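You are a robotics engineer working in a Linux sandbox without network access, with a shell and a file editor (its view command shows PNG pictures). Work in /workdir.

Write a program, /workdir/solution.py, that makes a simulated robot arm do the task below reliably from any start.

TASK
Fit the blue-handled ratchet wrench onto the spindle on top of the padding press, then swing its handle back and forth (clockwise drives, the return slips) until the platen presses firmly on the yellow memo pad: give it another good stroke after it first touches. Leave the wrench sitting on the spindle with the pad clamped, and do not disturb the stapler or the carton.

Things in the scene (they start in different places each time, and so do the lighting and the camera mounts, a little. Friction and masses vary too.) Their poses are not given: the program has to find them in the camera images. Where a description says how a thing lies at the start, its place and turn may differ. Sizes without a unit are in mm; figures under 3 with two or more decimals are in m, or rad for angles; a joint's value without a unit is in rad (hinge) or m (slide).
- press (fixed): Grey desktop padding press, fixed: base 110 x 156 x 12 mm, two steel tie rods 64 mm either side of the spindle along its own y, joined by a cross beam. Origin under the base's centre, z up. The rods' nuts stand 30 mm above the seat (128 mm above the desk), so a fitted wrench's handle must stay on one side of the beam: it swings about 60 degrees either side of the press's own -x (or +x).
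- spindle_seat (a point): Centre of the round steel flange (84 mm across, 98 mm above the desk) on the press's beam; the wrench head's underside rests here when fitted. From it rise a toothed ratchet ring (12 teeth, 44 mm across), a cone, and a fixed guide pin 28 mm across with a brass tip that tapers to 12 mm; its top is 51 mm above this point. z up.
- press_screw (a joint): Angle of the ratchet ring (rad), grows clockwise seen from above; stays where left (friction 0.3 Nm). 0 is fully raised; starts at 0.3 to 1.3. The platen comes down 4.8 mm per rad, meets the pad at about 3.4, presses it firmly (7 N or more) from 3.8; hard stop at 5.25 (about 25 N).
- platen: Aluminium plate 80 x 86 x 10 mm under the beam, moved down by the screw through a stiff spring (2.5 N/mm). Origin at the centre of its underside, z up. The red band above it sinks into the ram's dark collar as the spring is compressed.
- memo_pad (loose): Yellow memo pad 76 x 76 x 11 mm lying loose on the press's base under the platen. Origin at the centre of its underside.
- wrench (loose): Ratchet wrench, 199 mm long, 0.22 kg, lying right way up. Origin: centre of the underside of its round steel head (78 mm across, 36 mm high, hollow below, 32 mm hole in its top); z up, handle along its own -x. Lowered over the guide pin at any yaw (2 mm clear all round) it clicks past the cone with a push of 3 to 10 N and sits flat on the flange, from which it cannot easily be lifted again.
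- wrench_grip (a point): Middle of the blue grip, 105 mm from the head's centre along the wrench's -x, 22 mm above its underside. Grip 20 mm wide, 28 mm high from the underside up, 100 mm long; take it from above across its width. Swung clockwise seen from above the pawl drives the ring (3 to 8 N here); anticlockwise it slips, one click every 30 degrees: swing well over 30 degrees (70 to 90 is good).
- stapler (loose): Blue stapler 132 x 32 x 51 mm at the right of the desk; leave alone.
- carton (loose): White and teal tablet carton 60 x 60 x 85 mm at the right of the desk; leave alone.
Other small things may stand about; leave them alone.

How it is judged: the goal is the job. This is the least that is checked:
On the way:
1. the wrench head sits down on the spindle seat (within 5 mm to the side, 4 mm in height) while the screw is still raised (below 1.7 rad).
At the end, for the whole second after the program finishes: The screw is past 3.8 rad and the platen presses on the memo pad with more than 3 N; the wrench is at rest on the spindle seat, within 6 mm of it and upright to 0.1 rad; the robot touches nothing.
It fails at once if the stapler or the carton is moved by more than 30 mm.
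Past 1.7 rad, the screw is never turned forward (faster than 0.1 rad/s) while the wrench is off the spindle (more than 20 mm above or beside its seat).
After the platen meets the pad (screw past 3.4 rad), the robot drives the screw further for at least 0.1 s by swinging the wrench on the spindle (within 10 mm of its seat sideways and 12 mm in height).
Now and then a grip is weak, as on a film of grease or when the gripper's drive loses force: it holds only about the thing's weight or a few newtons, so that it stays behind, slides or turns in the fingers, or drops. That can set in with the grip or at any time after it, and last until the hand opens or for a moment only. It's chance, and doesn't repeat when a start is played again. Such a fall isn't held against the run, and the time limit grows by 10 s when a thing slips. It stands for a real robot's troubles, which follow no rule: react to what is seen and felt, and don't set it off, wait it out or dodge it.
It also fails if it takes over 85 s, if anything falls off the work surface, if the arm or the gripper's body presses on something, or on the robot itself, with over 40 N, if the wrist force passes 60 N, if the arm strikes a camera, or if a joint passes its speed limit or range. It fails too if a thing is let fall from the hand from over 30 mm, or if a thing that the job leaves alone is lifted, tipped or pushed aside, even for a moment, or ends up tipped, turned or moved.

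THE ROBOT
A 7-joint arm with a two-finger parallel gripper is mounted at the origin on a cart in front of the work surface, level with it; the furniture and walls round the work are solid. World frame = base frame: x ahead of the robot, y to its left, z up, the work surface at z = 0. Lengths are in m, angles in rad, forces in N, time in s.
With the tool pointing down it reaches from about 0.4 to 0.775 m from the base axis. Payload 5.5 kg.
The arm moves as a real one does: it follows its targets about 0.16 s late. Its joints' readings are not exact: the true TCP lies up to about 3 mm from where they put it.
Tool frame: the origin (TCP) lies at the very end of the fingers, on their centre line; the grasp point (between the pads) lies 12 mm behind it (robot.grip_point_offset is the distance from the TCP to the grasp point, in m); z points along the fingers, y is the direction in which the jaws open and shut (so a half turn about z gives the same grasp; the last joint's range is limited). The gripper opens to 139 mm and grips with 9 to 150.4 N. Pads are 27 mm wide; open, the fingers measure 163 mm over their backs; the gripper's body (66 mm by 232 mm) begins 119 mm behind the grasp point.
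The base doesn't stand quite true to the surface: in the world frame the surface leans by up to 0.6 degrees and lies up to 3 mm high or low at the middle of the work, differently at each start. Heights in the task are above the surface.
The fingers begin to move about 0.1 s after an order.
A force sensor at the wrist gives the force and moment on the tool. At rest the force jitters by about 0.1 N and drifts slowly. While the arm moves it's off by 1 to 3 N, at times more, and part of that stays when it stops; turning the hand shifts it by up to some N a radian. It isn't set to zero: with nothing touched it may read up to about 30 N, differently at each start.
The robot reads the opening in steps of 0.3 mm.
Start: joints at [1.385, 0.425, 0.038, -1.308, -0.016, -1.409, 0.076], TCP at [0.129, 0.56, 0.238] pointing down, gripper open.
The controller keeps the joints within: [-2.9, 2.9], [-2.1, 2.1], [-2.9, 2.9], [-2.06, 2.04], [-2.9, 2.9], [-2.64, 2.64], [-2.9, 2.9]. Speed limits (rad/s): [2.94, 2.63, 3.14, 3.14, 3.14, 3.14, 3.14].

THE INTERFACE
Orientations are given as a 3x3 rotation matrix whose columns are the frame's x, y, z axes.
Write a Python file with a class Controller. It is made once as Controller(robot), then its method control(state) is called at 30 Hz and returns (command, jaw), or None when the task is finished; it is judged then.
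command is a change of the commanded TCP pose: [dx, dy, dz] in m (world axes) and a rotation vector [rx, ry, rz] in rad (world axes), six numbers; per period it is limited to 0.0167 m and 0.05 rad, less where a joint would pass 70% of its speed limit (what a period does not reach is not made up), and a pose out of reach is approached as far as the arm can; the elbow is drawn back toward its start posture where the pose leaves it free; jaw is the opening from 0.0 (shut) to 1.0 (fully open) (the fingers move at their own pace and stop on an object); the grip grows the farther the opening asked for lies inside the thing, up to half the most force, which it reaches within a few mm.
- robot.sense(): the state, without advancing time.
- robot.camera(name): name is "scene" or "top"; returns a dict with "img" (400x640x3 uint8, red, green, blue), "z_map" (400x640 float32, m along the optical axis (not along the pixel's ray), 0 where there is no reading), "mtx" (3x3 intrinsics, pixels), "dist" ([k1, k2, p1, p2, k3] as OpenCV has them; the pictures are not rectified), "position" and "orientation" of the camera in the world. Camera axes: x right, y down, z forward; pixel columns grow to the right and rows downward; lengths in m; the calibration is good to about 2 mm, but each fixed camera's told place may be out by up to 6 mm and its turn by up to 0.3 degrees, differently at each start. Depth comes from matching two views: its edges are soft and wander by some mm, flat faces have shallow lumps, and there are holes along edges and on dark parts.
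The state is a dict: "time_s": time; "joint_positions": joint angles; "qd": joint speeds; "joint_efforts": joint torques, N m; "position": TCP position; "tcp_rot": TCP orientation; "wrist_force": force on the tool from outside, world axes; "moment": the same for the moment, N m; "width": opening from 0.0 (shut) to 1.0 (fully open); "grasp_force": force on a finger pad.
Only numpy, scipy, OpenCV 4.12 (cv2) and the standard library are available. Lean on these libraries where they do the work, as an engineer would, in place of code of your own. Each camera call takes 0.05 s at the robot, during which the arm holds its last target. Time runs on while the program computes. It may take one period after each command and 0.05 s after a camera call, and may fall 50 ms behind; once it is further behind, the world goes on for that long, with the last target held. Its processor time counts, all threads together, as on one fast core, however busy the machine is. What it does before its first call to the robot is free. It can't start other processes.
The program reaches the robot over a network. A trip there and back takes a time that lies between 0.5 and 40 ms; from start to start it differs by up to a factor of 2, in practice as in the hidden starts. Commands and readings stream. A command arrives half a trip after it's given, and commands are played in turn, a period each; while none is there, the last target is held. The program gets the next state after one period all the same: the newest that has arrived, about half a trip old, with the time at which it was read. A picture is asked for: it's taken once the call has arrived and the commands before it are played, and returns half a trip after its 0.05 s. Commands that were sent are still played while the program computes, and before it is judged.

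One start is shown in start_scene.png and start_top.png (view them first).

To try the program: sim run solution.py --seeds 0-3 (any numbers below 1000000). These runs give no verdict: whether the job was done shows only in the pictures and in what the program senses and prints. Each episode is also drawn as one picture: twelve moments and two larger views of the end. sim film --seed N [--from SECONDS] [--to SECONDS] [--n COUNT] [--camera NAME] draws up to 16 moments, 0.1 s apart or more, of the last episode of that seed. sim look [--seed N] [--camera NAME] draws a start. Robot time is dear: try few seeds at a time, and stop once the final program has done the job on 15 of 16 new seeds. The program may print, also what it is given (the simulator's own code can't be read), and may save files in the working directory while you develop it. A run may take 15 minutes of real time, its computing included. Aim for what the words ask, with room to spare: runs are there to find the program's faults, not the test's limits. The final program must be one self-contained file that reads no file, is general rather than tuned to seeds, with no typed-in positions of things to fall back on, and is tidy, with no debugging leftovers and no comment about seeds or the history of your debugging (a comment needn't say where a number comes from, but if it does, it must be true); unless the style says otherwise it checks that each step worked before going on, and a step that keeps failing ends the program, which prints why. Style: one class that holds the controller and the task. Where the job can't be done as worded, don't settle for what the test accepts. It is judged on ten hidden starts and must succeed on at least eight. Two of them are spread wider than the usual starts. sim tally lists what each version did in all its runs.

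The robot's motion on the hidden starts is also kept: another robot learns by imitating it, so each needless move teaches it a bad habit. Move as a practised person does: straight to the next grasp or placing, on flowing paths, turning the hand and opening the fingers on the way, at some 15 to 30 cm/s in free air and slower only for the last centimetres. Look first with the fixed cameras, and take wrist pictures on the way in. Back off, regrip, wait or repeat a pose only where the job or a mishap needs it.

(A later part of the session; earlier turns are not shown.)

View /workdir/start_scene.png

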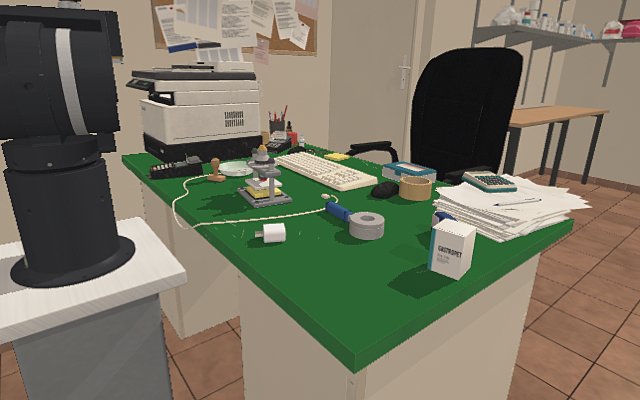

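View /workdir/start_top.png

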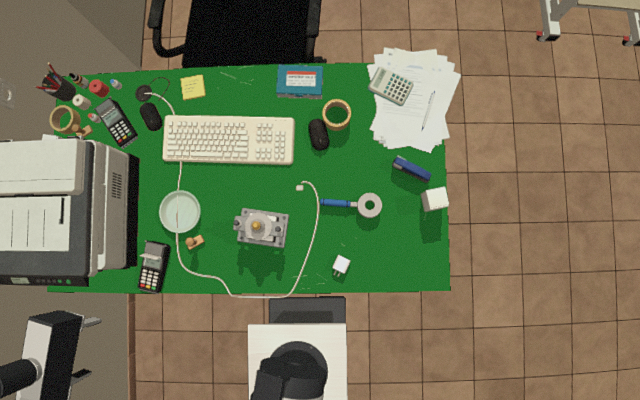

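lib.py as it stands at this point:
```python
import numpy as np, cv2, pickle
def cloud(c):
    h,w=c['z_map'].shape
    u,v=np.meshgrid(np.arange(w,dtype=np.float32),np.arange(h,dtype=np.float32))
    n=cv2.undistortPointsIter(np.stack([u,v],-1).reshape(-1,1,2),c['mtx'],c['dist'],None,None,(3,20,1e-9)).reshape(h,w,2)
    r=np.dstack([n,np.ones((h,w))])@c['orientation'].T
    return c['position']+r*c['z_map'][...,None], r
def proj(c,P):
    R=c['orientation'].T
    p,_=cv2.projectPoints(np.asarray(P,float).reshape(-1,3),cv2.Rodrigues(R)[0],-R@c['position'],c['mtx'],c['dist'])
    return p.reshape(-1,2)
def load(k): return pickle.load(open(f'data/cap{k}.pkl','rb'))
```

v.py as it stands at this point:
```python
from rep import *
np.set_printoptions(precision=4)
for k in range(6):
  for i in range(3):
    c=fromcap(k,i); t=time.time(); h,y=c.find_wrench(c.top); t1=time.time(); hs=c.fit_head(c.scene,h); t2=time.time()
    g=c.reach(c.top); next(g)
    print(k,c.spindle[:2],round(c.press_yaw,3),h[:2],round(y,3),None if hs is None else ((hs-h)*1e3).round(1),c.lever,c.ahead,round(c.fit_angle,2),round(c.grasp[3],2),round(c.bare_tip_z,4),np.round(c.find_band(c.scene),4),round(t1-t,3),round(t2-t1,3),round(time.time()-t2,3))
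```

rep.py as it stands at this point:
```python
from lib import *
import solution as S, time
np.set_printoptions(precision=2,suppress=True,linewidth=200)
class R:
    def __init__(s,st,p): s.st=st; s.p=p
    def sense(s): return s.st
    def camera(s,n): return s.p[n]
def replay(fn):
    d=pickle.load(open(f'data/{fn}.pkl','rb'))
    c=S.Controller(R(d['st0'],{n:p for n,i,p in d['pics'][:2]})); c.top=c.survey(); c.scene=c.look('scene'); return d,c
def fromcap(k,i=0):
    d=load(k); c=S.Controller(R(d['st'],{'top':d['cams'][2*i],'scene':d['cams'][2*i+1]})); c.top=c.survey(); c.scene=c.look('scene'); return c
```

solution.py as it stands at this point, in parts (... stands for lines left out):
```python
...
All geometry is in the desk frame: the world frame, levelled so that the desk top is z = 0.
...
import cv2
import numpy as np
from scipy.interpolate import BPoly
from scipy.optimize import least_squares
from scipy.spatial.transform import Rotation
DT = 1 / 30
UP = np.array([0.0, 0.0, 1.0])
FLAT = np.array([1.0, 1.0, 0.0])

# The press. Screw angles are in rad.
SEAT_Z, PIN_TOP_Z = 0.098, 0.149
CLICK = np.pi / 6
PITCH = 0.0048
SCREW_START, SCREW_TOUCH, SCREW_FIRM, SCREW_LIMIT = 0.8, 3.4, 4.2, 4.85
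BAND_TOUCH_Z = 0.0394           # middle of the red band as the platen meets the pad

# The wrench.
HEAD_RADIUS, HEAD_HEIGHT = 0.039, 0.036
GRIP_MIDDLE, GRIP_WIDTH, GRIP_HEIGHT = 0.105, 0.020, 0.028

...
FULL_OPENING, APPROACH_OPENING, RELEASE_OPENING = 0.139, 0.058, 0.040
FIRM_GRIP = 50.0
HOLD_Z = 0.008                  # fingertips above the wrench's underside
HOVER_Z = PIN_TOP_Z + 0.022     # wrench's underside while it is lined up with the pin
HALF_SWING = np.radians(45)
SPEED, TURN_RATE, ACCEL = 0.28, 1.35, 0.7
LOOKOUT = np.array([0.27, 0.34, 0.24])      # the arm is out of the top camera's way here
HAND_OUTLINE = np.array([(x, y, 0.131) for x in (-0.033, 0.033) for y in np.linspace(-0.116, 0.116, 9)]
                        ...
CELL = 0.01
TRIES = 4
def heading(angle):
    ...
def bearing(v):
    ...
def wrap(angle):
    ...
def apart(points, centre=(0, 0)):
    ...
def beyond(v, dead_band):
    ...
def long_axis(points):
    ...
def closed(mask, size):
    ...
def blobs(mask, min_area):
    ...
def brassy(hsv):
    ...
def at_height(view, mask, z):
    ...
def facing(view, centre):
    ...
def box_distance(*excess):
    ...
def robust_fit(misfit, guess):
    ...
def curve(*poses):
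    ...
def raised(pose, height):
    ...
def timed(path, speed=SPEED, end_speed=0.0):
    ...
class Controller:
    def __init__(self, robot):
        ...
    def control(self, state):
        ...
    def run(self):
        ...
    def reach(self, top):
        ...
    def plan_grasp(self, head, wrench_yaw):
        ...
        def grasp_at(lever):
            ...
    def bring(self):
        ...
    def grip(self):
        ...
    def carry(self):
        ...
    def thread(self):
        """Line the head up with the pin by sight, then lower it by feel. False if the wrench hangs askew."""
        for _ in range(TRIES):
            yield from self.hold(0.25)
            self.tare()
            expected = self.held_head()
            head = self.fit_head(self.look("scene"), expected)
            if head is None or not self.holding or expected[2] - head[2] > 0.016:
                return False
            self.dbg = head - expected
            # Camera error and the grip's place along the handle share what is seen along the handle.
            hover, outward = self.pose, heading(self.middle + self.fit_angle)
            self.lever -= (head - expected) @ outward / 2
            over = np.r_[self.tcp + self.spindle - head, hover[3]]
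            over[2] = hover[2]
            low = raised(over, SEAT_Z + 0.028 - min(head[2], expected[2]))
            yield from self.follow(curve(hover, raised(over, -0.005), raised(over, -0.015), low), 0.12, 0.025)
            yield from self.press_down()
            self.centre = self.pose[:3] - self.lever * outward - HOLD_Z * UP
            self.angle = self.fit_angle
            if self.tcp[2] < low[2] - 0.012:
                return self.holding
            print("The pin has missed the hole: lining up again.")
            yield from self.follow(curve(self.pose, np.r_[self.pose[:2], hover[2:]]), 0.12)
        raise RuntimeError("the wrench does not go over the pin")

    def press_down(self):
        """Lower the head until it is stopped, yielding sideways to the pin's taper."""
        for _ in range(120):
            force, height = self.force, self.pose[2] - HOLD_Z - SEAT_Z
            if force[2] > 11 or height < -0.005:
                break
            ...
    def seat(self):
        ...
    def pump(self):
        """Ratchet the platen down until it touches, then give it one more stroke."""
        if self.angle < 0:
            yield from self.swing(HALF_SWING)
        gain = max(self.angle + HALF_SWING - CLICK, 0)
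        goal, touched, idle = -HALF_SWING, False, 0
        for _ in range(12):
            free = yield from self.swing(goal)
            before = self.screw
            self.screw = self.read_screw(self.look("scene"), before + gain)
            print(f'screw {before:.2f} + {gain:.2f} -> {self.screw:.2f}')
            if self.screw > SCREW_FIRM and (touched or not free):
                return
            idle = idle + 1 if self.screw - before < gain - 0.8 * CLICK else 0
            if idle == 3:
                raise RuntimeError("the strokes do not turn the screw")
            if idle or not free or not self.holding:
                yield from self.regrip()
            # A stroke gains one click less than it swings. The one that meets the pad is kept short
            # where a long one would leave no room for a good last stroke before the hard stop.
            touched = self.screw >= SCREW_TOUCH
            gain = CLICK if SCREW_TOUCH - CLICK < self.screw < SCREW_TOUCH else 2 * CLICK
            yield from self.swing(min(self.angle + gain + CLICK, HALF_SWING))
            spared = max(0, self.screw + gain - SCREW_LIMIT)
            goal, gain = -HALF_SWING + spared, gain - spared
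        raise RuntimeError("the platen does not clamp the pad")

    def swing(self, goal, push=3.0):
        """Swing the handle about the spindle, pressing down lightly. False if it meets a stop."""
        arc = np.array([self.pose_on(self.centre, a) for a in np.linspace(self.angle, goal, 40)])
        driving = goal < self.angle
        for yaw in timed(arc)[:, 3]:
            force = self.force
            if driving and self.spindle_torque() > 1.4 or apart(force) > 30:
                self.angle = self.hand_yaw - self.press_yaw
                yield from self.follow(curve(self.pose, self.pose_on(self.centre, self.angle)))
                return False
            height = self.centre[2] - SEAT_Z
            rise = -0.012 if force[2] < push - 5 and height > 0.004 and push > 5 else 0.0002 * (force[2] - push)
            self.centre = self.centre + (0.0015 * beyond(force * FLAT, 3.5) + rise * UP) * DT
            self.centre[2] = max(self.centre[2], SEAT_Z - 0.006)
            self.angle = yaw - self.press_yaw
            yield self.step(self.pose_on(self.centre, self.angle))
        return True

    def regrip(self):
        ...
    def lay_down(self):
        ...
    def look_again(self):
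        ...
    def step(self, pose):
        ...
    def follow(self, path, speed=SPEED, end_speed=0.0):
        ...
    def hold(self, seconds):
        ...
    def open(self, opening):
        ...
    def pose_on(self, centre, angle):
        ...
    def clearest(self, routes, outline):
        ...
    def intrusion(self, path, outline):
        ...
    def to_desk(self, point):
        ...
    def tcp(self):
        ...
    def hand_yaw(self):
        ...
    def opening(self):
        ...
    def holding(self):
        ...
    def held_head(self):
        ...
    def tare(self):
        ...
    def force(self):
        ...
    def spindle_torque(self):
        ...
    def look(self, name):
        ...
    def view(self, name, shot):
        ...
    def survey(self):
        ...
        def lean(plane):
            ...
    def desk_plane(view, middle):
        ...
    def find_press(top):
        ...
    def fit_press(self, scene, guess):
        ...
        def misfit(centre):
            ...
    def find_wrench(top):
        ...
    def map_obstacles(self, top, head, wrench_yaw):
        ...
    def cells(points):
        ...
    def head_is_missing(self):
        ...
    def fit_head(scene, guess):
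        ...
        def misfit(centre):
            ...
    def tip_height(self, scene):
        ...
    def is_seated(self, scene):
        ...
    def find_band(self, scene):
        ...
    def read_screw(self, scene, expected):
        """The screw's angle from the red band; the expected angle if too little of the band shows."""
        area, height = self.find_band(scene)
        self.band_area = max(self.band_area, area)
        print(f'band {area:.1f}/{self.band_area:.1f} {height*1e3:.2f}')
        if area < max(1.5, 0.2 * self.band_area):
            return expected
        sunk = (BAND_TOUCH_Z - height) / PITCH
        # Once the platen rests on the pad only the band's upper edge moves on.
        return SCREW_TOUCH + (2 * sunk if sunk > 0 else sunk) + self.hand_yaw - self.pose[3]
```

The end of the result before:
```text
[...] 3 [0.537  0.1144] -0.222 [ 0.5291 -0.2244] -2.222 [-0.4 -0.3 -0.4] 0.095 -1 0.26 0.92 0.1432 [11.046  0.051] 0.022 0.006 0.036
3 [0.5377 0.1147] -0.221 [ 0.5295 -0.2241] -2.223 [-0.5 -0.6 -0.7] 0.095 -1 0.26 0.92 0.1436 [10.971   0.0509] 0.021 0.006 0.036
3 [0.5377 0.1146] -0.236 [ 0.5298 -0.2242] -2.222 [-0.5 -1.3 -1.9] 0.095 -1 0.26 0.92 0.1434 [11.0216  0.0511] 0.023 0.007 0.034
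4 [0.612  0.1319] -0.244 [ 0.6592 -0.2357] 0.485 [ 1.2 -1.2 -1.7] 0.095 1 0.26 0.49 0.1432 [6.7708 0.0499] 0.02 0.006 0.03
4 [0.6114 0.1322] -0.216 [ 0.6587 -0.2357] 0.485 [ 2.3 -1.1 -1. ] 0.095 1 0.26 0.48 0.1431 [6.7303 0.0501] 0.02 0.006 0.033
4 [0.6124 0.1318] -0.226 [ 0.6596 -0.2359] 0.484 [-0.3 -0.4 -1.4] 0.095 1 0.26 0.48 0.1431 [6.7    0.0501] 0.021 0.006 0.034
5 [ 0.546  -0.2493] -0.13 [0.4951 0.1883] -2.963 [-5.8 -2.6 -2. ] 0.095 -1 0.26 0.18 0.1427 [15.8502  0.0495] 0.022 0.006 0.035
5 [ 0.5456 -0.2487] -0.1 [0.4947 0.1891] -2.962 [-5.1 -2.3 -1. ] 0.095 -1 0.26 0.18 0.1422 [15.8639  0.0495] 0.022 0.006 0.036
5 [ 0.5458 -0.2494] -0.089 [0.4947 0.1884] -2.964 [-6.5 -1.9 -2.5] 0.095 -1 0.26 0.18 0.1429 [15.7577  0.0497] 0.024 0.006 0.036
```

```bash
cd /workdir; cat solution.py devtail.py > dev.py; sim run dev.py --seeds 2-5
```

```text
seed 2: ran (31.81 s, 0.1 s of it while the program computed)
  peaks (forces smoothed over 0.04 s; joint_speed as a share of its limit): {'wrist_N': 17.23, 'joint_speed': 0.41}
  printed:
    band 11.1/11.1 50.95
    band 10.2/11.1 47.66
    screw 0.99 + 0.52 -> 1.75
    band 10.3/11.1 42.48
    screw 1.75 + 1.05 -> 2.83
    band 6.0/11.1 38.17
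    screw 2.83 + 1.05 -> 3.98
    band 4.2/11.1 42.10
    screw 3.98 + 0.87 -> 2.91
    band 9.9/11.1 40.80
    screw 2.91 + 0.52 -> 3.18
    band 9.9/11.1 40.80
    screw 3.18 + 0.52 -> 3.06
    band 9.8/11.1 40.79
    screw 3.06 + 0.52 -> 3.06
    band 9.8/11.1 40.78
    screw 3.06 + 0.52 -> 3.06
    Stopped: the strokes do not turn the screw.
    dbg [-4.626  2.366 -3.888] (0.0, 0.9624060150375939, array([ 0.528, -0.216,  0.05 ])) 0.0 spindle [0.537 0.114] -0.22 ahead -1 [ 0.59 -0.15  0.01  0.92]
    LOG data/r2161.pkl
seed 3: ran (26.42 s, 0.11 s of it while the program computed)
  peaks (forces smoothed over 0.04 s; joint_speed as a share of its limit): {'wrist_N': 18.74, 'joint_speed': 0.33}
  printed:
    band 14.9/15.0 51.29
    band 14.8/15.0 47.54
    screw 0.92 + 0.52 -> 1.77
    band 13.6/15.0 42.31
    screw 1.77 + 1.05 -> 2.87
    band 7.9/15.0 38.15
    screw 2.87 + 1.05 -> 3.99
    band 7.0/15.0 43.46
    screw 3.99 + 0.86 -> 2.62
    band 17.0/17.0 41.41
    screw 2.62 + 1.05 -> 2.93
    band 17.0/17.0 41.40
    screw 2.93 + 0.52 -> 2.93
    Stopped: the strokes do not turn the screw.
    dbg [-6.212  2.489 -2.821] (0.0, 0.7558139534883721, array([0.556, 0.09 , 0.051])) 0.0 spindle [ 0.417 -0.074] 0.03 ahead -1 [0.54 0.19 0.01 1.78]
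    LOG data/r3163.pkl
seed 4: ran (27.92 s, 0.11 s of it while the program computed)
  peaks (forces smoothed over 0.04 s; joint_speed as a share of its limit): {'wrist_N': 29.56, 'joint_speed': 0.49}
  printed:
    band 7.0/7.0 49.91
    band 6.6/7.0 46.90
    screw 1.21 + 0.52 -> 1.91
    band 6.8/7.0 42.60
    screw 1.91 + 1.05 -> 2.81
    band 3.4/7.0 38.03
    screw 2.81 + 1.05 -> 4.04
    band 2.4/7.0 42.31
    screw 4.04 + 0.81 -> 2.87
    band 7.7/7.7 40.90
    screw 2.87 + 1.05 -> 3.04
    band 7.8/7.8 40.92
    screw 3.04 + 0.52 -> 3.03
    Stopped: the strokes do not turn the screw.
    dbg [-4.125 -0.025 -4.613] (0.0, 0.4672131147540984, array([ 0.658, -0.228,  0.049])) 0.0 spindle [0.612 0.132] -0.24 ahead 1 [ 0.58 -0.28  0.01  0.49]
    LOG data/r5960.pkl
seed 5: ran (27.53 s, 0.1 s of it while the program computed)
  peaks (forces smoothed over 0.04 s; joint_speed as a share of its limit): {'wrist_N': 19.87, 'joint_speed': 0.35}
  printed:
    band 15.8/15.9 49.45
    band 16.3/16.3 47.60
    screw 1.31 + 0.52 -> 1.76
    band 15.9/16.3 42.55
    screw 1.76 + 1.05 -> 2.81
    band 9.1/16.3 38.31
    screw 2.81 + 1.05 -> 3.92
    band 10.6/16.3 43.33
    screw 3.92 + 0.93 -> 2.65
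    band 20.7/20.7 41.47
    screw 2.65 + 1.05 -> 2.92
    band 20.7/20.7 41.46
    screw 2.92 + 0.52 -> 2.92
    Stopped: the strokes do not turn the screw.
    dbg [-2.401  1.156 -3.181] (0.0, 0.9125, array([0.497, 0.178, 0.049])) -0.032360041234497094 spindle [ 0.546 -0.249] -0.13 ahead -1 [0.59 0.21 0.01 0.18]
    LOG data/r1070.pkl
seed 2 drawn, picture: /workdir/pics/film_13_2.png
seed 3 drawn, picture: /workdir/pics/film_13_3.png
seed 4 drawn, picture: /workdir/pics/film_13_4.png
seed 5 drawn, picture: /workdir/pics/film_13_5.png
4 run
```

```bash
cd /workdir; cat > v.py <<'E'
from lib import *
rows=[]
for fn in ['r2161','r3163','r5960','r1070']:
    d=pickle.load(open(f'data/{fn}.pkl','rb')); ims=[]
    for n,i,c in d['pics'][4:11]:
        u,v=proj(c,d['vars']['spindle']+[0,0,.045])[0].astype(int)
        ims.append(cv2.resize(c['img'][v-14:v+16,u-12:u+12],None,fx=10,fy=10,interpolation=cv2.INTER_NEAREST))
    rows.append(np.hstack(ims))
cv2.imwrite('a.png',np.vstack(rows)[...,::-1])
E
python3 v.py; python3 pl.py r5960 0 99 b.png
```

View /workdir/a.png

View /workdir/b.png

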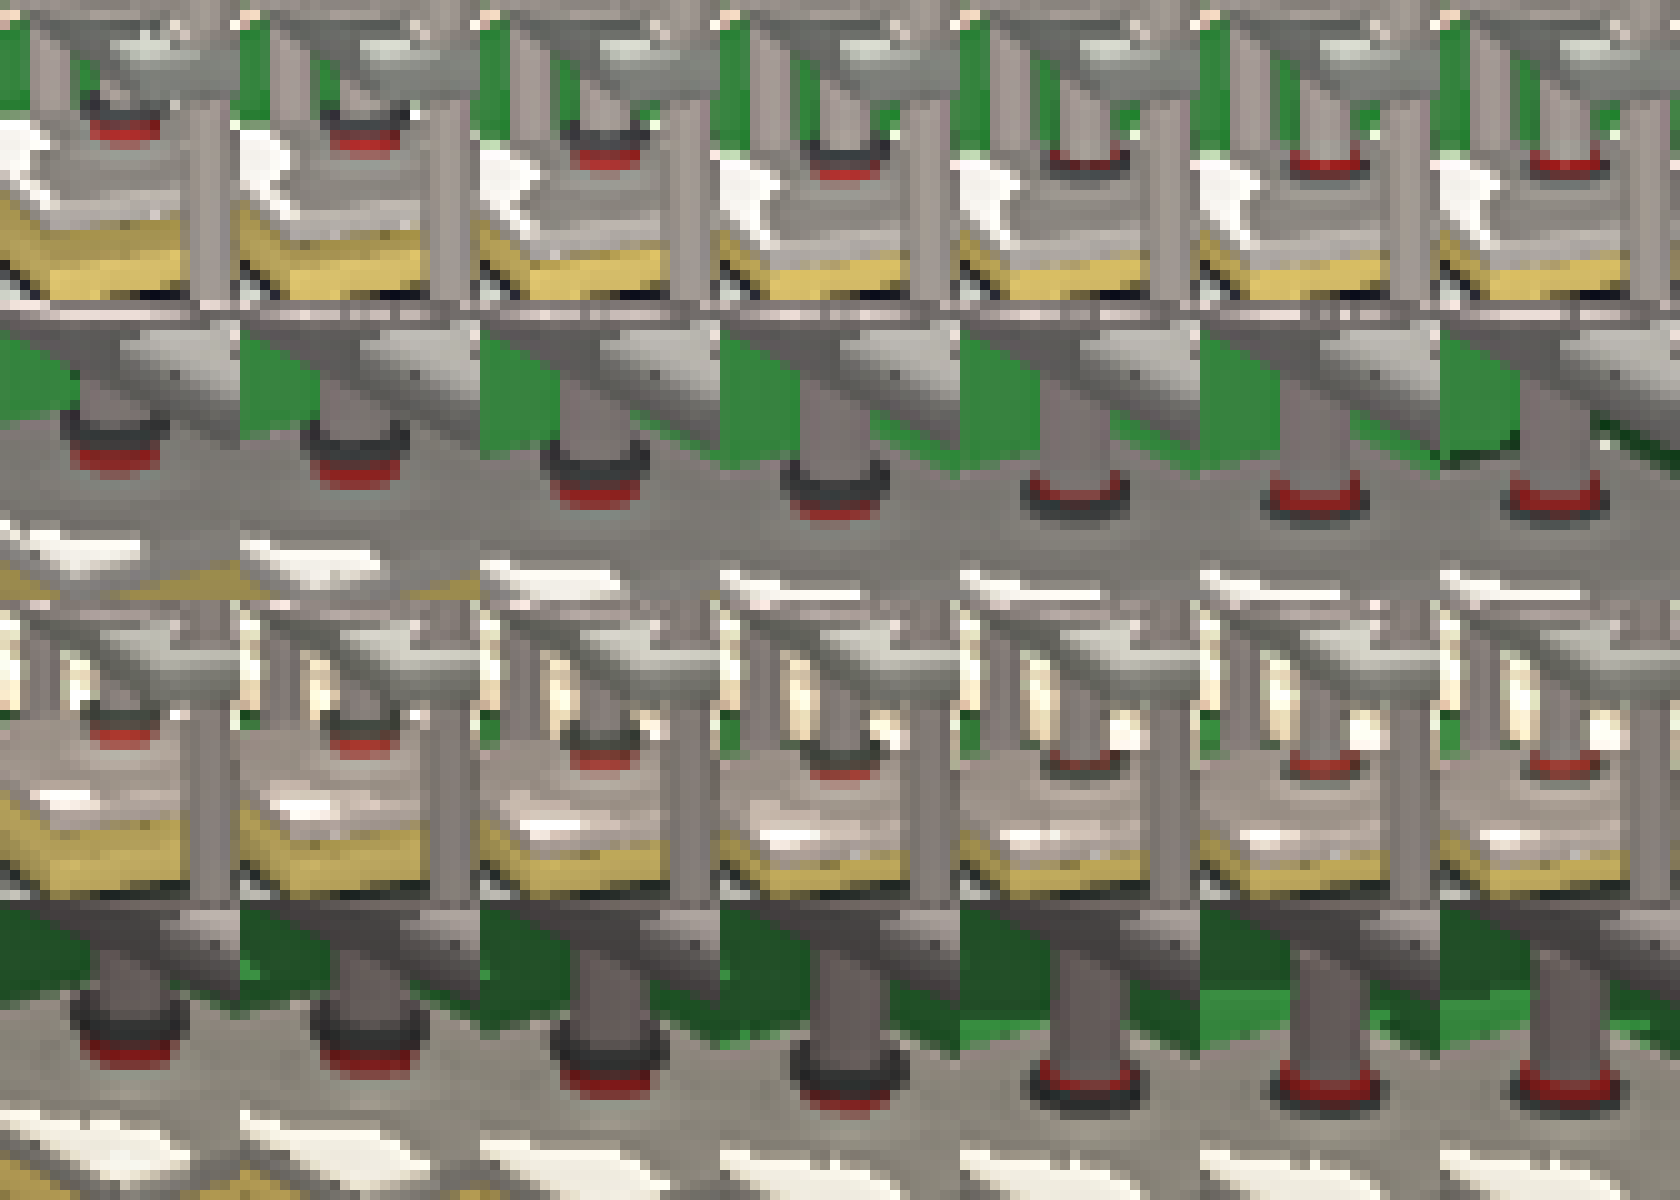

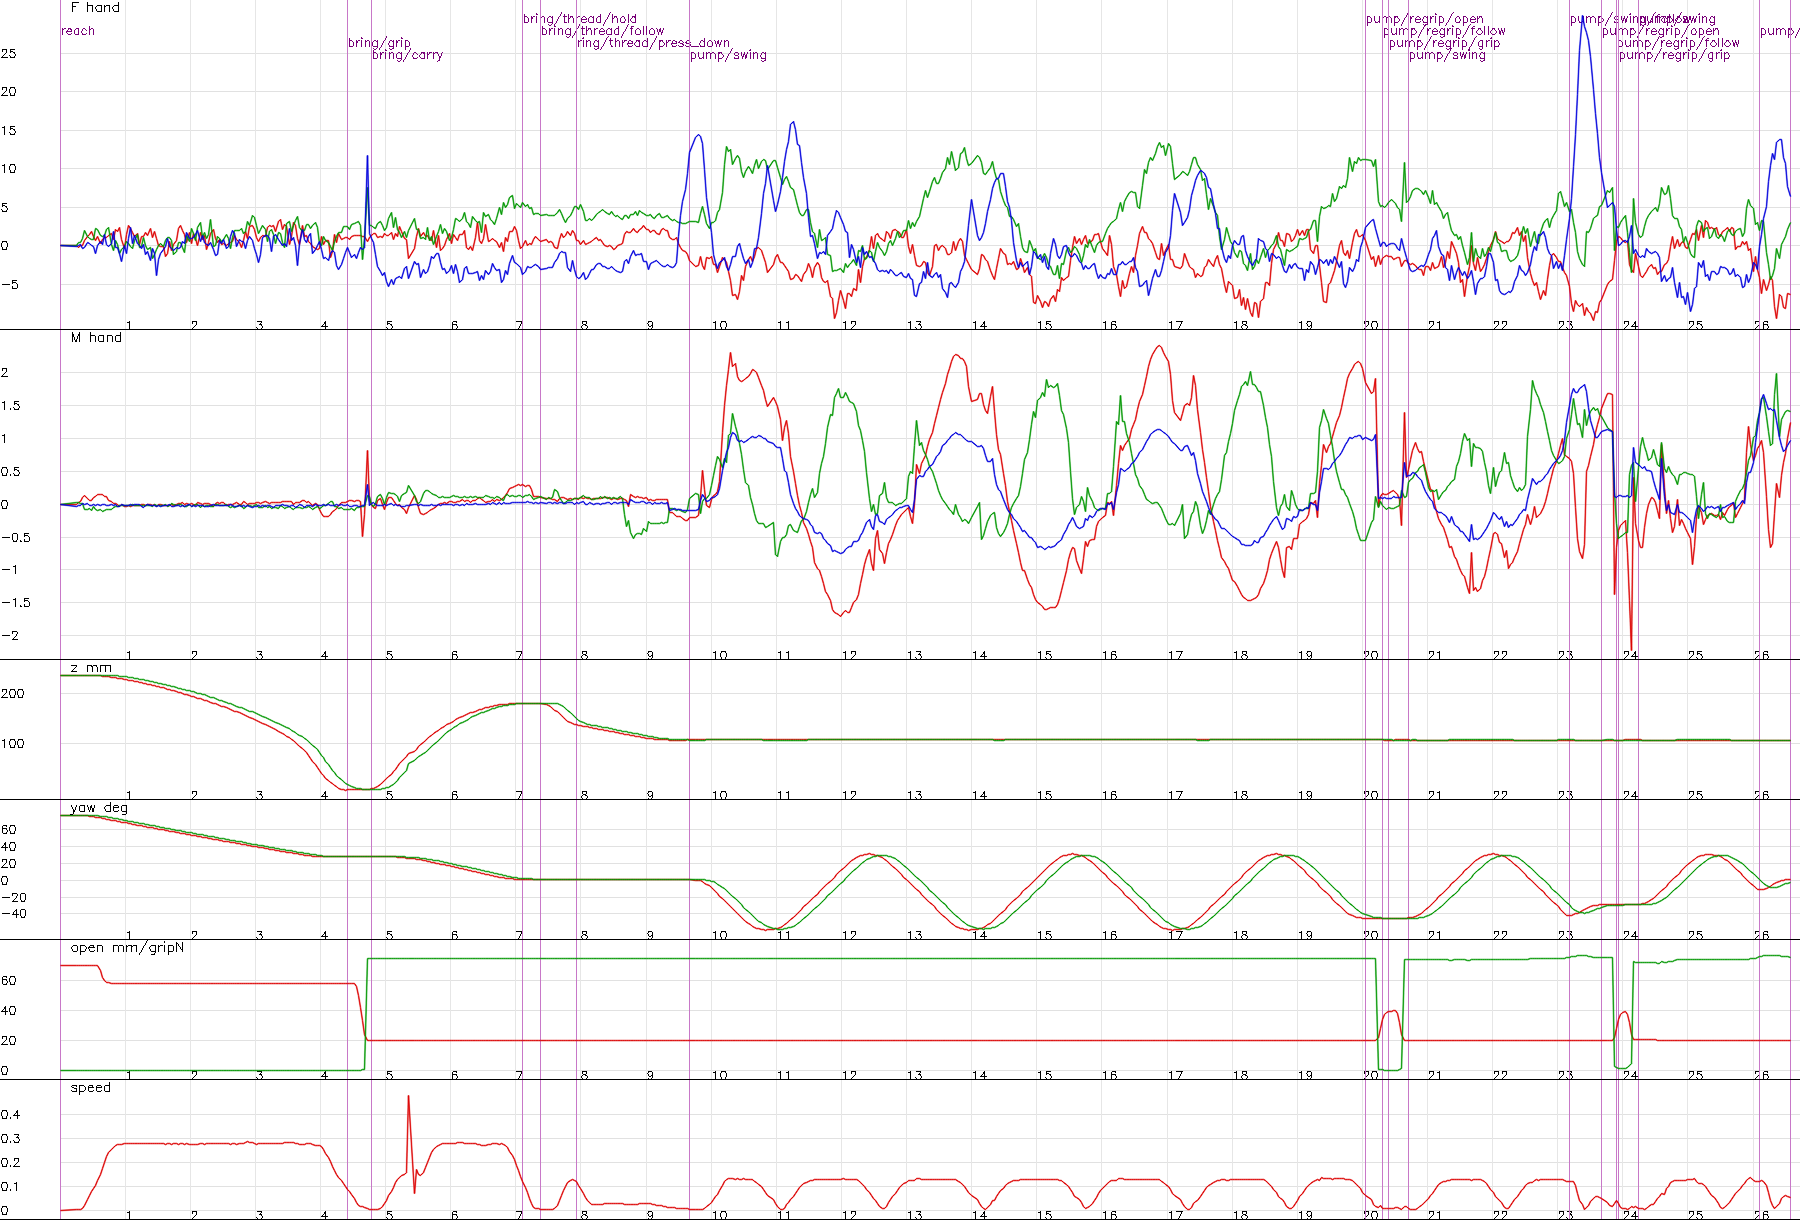

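```bash
cd /workdir; cat > cf.py <<'E'
from rep import *
import sys
for fn in sys.argv[1:]:
    d,c=replay(fn); L=d['log']; V=d['vars']; ah=V['ahead']
    sw=[l for l in L if l['phase']=='pump/swing'][:280]
    u=np.array([S.heading(l['hy'])[:2]*ah for l in sw]); T=np.array([l['tcp'][:2] for l in sw])
    A=np.zeros((len(sw),2,3)); A[:,0,0]=1;A[:,1,1]=1;A[:,:,2]=-u
    x=np.linalg.lstsq(A.reshape(-1,3),T.ravel(),rcond=None)[0]
    pd=[l for l in L if 'press_down' in l['phase']]; l=pd[0]; uu=S.heading(l['hy'])*ah
    err=(l['cmd']+x[2]*uu)[:2]-x[:2]; f=(c.spindle-c.mounts['scene'][0])[:2]; f/=np.linalg.norm(f)
    hs=[]
    for n,i,p in d['pics'][2:]:
        if n=='scene' and i<len(L) and 'thread' in L[i]['phase']:
            hs.append(c.fit_head(c.view(n,p),L[i]['tcp']+.095*uu-[0,0,.008])-(L[i]['tcp']+.095*uu-[0,0,.008]))
    print(fn,'L fit %.1f used %.1f'%(x[2]*1e3,V['lever']*1e3),'centre-spindle',(x[:2]-c.spindle[:2])*1e3,'aim err along/side view',np.array([err@f,err@[f[1],-f[0]]])*1e3,'seat z %.1f'%(pd[-1]['tcp'][2]*1e3-106),'swing z %.1f'%(np.mean([l['tcp'][2] for l in sw])*1e3-106),np.array(hs)*1e3)
E
python3 cf.py r2161 r3163 r5960 r1070; python3 pl.py r2161 3 20 a.png; python3 pl.py r1070 2 20 b.png
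```

View /workdir/a.png

```text
r2161 L fit 98.0 used 97.3 centre-spindle [ 2.55 -2.17] aim err along/side view [-0.53 -0.81] seat z -0.1 swing z 0.9 [[-4.61  2.07 -3.89]]
r3163 L fit 98.5 used 97.6 centre-spindle [ 0.3  -3.59] aim err along/side view [1.58 1.91] seat z 1.0 swing z 1.8 [[-6.13  2.23 -2.82]]
r5960 L fit 97.8 used 92.9 centre-spindle [7.35 0.96] aim err along/side view [-1.13  0.29] seat z 1.2 swing z 2.1 [[-4.13  0.18 -4.61]]
r1070 L fit 96.6 used 96.1 centre-spindle [ 0.68 -1.94] aim err along/side view [ 0.52 -0.42] seat z 0.5 swing z 1.2 [[-2.39  1.07 -3.18]]
```

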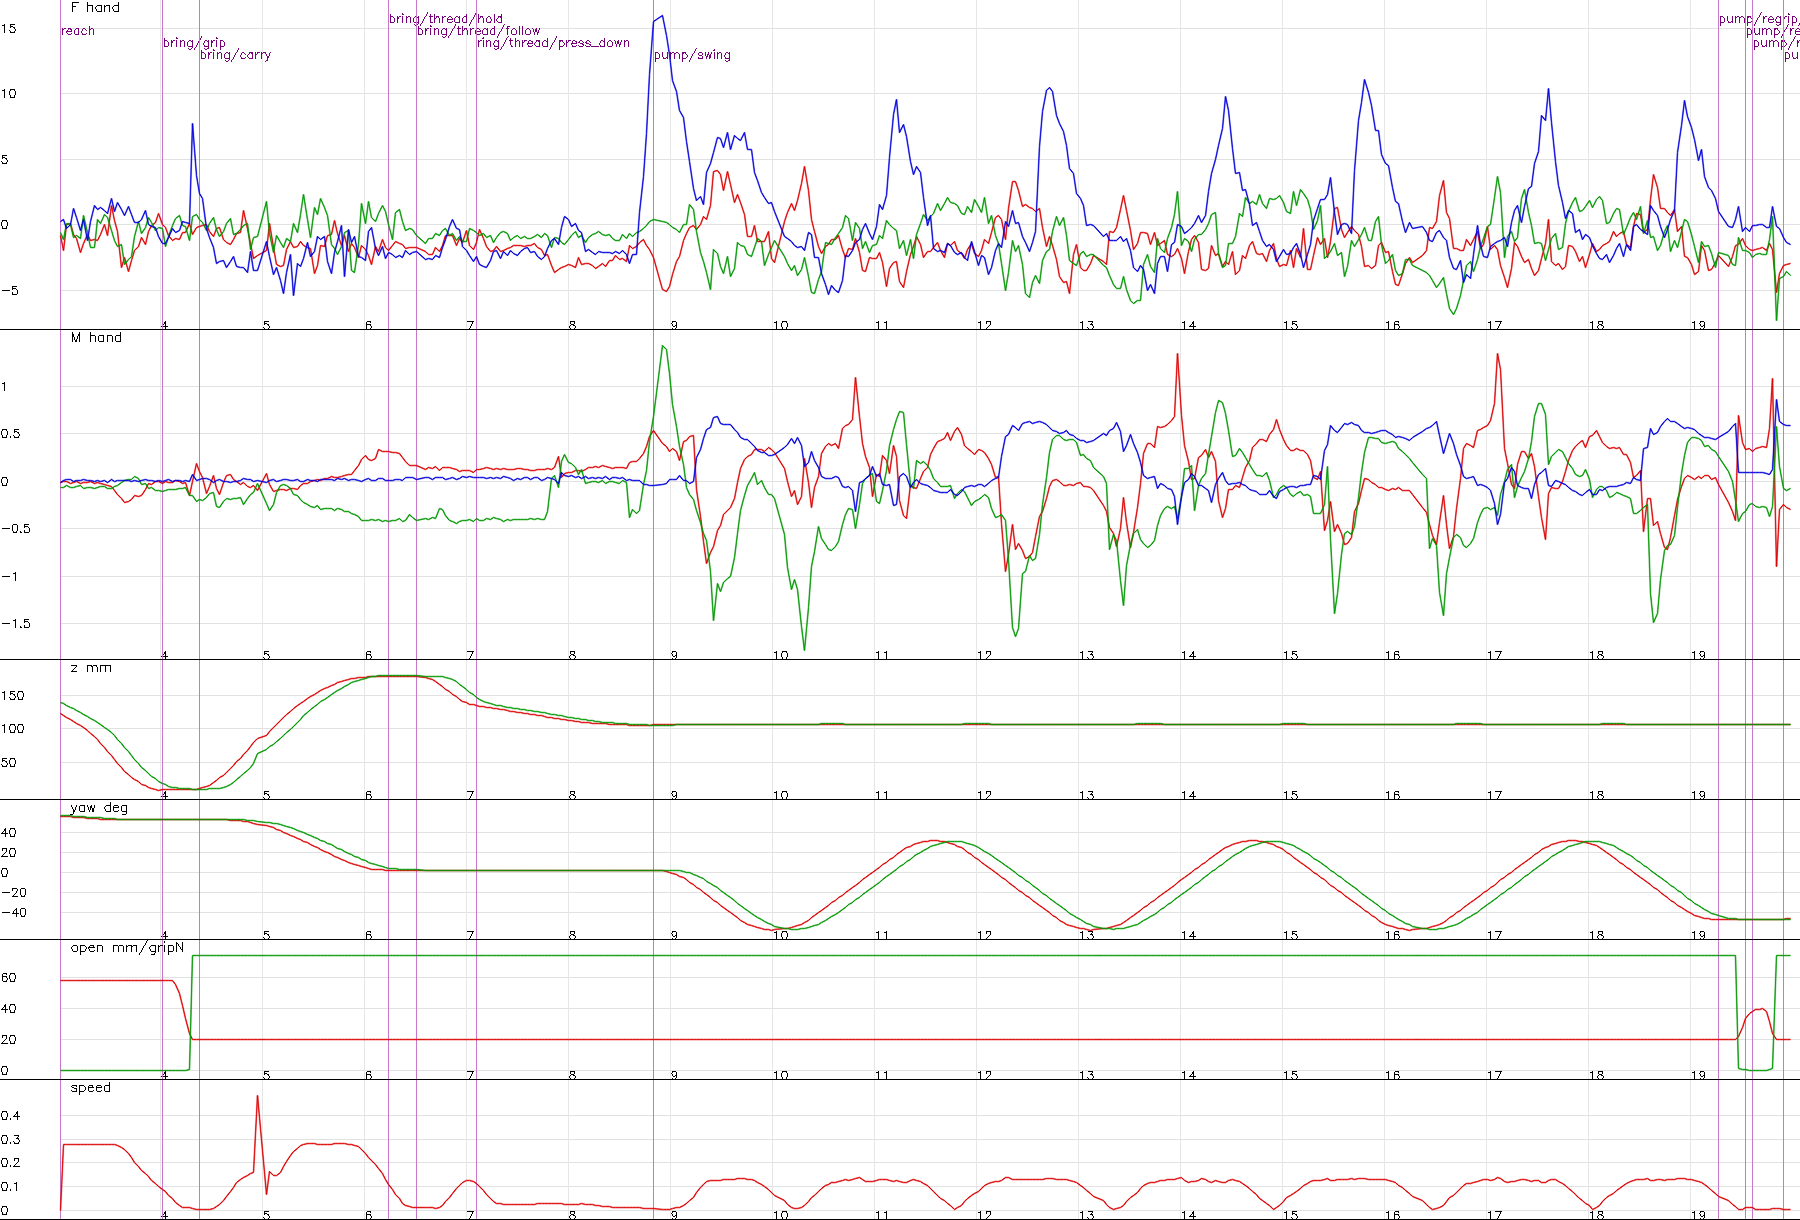

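```bash
cd /workdir; python3 - <<'E'
s=open('solution.py').read()
def rp(a,b):
    global s
    assert s.count(a)==1,a
    s=s.replace(a,b)
rp("0.8, 3.4, 4.2, 4.85","0.8, 3.4, 4.2, 4.9")
rp('''            touched = self.screw >= SCREW_TOUCH
            gain = CLICK if SCREW_TOUCH - CLICK < self.screw < SCREW_TOUCH else 2 * CLICK
''','''            touched = self.screw > SCREW_TOUCH + 0.1
            gain = CLICK if not touched and self.screw > SCREW_TOUCH - 0.4 else 2 * CLICK
''')
rp('''        if area < max(1.5, 0.2 * self.band_area):
            return expected
''','''        # Under a firm press the collar swallows the band, which then shows again above it.
        swallowed = area < 0.45 * self.band_area or height > BAND_TOUCH_Z + 0.001
        if area < 1.5 or swallowed and expected > SCREW_FIRM:
            return expected
''')
rp('''            self.centre = self.centre + (0.0015 * beyond(force * FLAT, 3.5) + rise * UP) * DT
''','''            give = 0.0015 * beyond(force * FLAT, 3.5) * DT
            # Side loads that reverse with the swing mean that the lever's length is off.
            outward = heading(self.middle + self.angle)
            longer = 1.5 * give @ (outward - 0.9 * heading(self.middle))
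            self.lever += longer
            self.centre = self.centre + give - longer * outward + rise * DT * UP
''')
open('solution.py','w').write(s)
E
cat > droop.py <<'E'

_B2 = Controller
class Controller(_B2):
    _p = 0.0; _done = False
    def step(s, pose):
        if not hasattr(s, 'ahead'): return super().step(pose)
        if s.holding and s.tcp[2] > 0.012 + 0.0 and s.jaw == 0: s._done = True
        want = 0 if s._done else s.ahead * np.radians(THETA)
        rate = 0.02 if not s._done else max(0.0, min(0.03, (s.pose[2] - 0.012) / 0.14 - (np.radians(THETA) - abs(s._p))))
        s._p += np.clip(want - s._p, -rate, rate)
        rot = s.desk_turn @ np.c_[heading(pose[3]), heading(pose[3] - np.pi / 2), -UP] @ Rotation.from_rotvec([0, s._p, 0]).as_matrix()
        turn = Rotation.from_matrix(rot @ s.rot.T).as_rotvec(); turn -= beyond(turn, 0.049)
        shift = s.desk_turn @ (pose[:3] - s.pose[:3])
        s.pose, s.rot = np.array(pose), Rotation.from_rotvec(turn).as_matrix() @ s.rot
        return np.r_[shift, turn]
E
mk(){ cat solution.py devtail.py droop.py > dev.py; echo "THETA=$1" >> dev.py; }
mk 3; sim run dev.py --seeds 2; mk 6.5; sim run dev.py --seeds 4;  mk 18; sim run dev.py --seeds 5
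```

```text
seed 2: ran (21.82 s, 0.08 s of it while the program computed)
  peaks (forces smoothed over 0.04 s; joint_speed as a share of its limit): {'wrist_N': 9.39, 'joint_speed': 0.41}
  printed:
    band 11.0/11.0 50.95
    band 10.2/11.0 47.67
    screw 0.99 + 0.52 -> 1.75
    band 10.3/11.0 42.48
    screw 1.75 + 1.05 -> 2.83
    band 5.9/11.0 38.17
    screw 2.83 + 1.05 -> 3.98
    band 5.3/11.0 41.87
    screw 3.98 + 0.92 -> 4.90
    Done: the pad is clamped, with the screw at about 4.9 rad.
    dbg [-5.472  2.82  -7.444] (0.0, 0.9242424242424242, array([ 0.528, -0.22 ,  0.046])) 0.0 spindle [0.537 0.114] -0.22 ahead -1 [ 0.59 -0.15  0.01  0.92]
    LOG data/r2161.pkl
seed 2 drawn, picture: /workdir/pics/film_14_2.png
1 run
seed 4: ran (21.94 s, 0.08 s of it while the program computed)
  peaks (forces smoothed over 0.04 s; joint_speed as a share of its limit): {'wrist_N': 10.74, 'joint_speed': 0.49}
  printed:
    band 7.0/7.0 49.91
    band 6.7/7.0 46.95
    screw 1.21 + 0.52 -> 1.90
    band 6.8/7.0 42.61
    screw 1.90 + 1.05 -> 2.80
    band 3.4/7.0 38.03
    screw 2.80 + 1.05 -> 4.04
    band 3.3/7.0 42.25
    screw 4.04 + 0.86 -> 4.90
    Done: the pad is clamped, with the screw at about 4.9 rad.
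    dbg [ -3.204   1.873 -13.386] (0.07627118644067797, 0.3813559322033898, array([ 0.659, -0.224,  0.046])) 0.0 spindle [0.612 0.132] -0.24 ahead 1 [ 0.58 -0.28  0.01  0.49]
    LOG data/r5960.pkl
seed 4 drawn, picture: /workdir/pics/film_15_4.png
1 run
seed 5: ran (21.82 s, 0.08 s of it while the program computed)
  peaks (forces smoothed over 0.04 s; joint_speed as a share of its limit): {'wrist_N': 40.0, 'joint_speed': 0.42}
  printed:
    The wrench has slipped out of the fingers.
    The pin has missed the hole: lining up again.
    The pin has missed the hole: lining up again.
    The pin has missed the hole: lining up again.
    The pin has missed the hole: lining up again.
    Stopped: the wrench does not go over the pin.
    dbg [-1.063  2.548  6.324] (0.0, 0.4019607843137255, array([ 0.641, -0.107,  0.05 ])) 0.0 spindle [ 0.546 -0.249] -0.13 ahead -1 [ 0.71 -0.17  0.01 -0.81]
    LOG data/r1070.pkl
seed 5 drawn, picture: /workdir/pics/film_16_5.png
1 run
```

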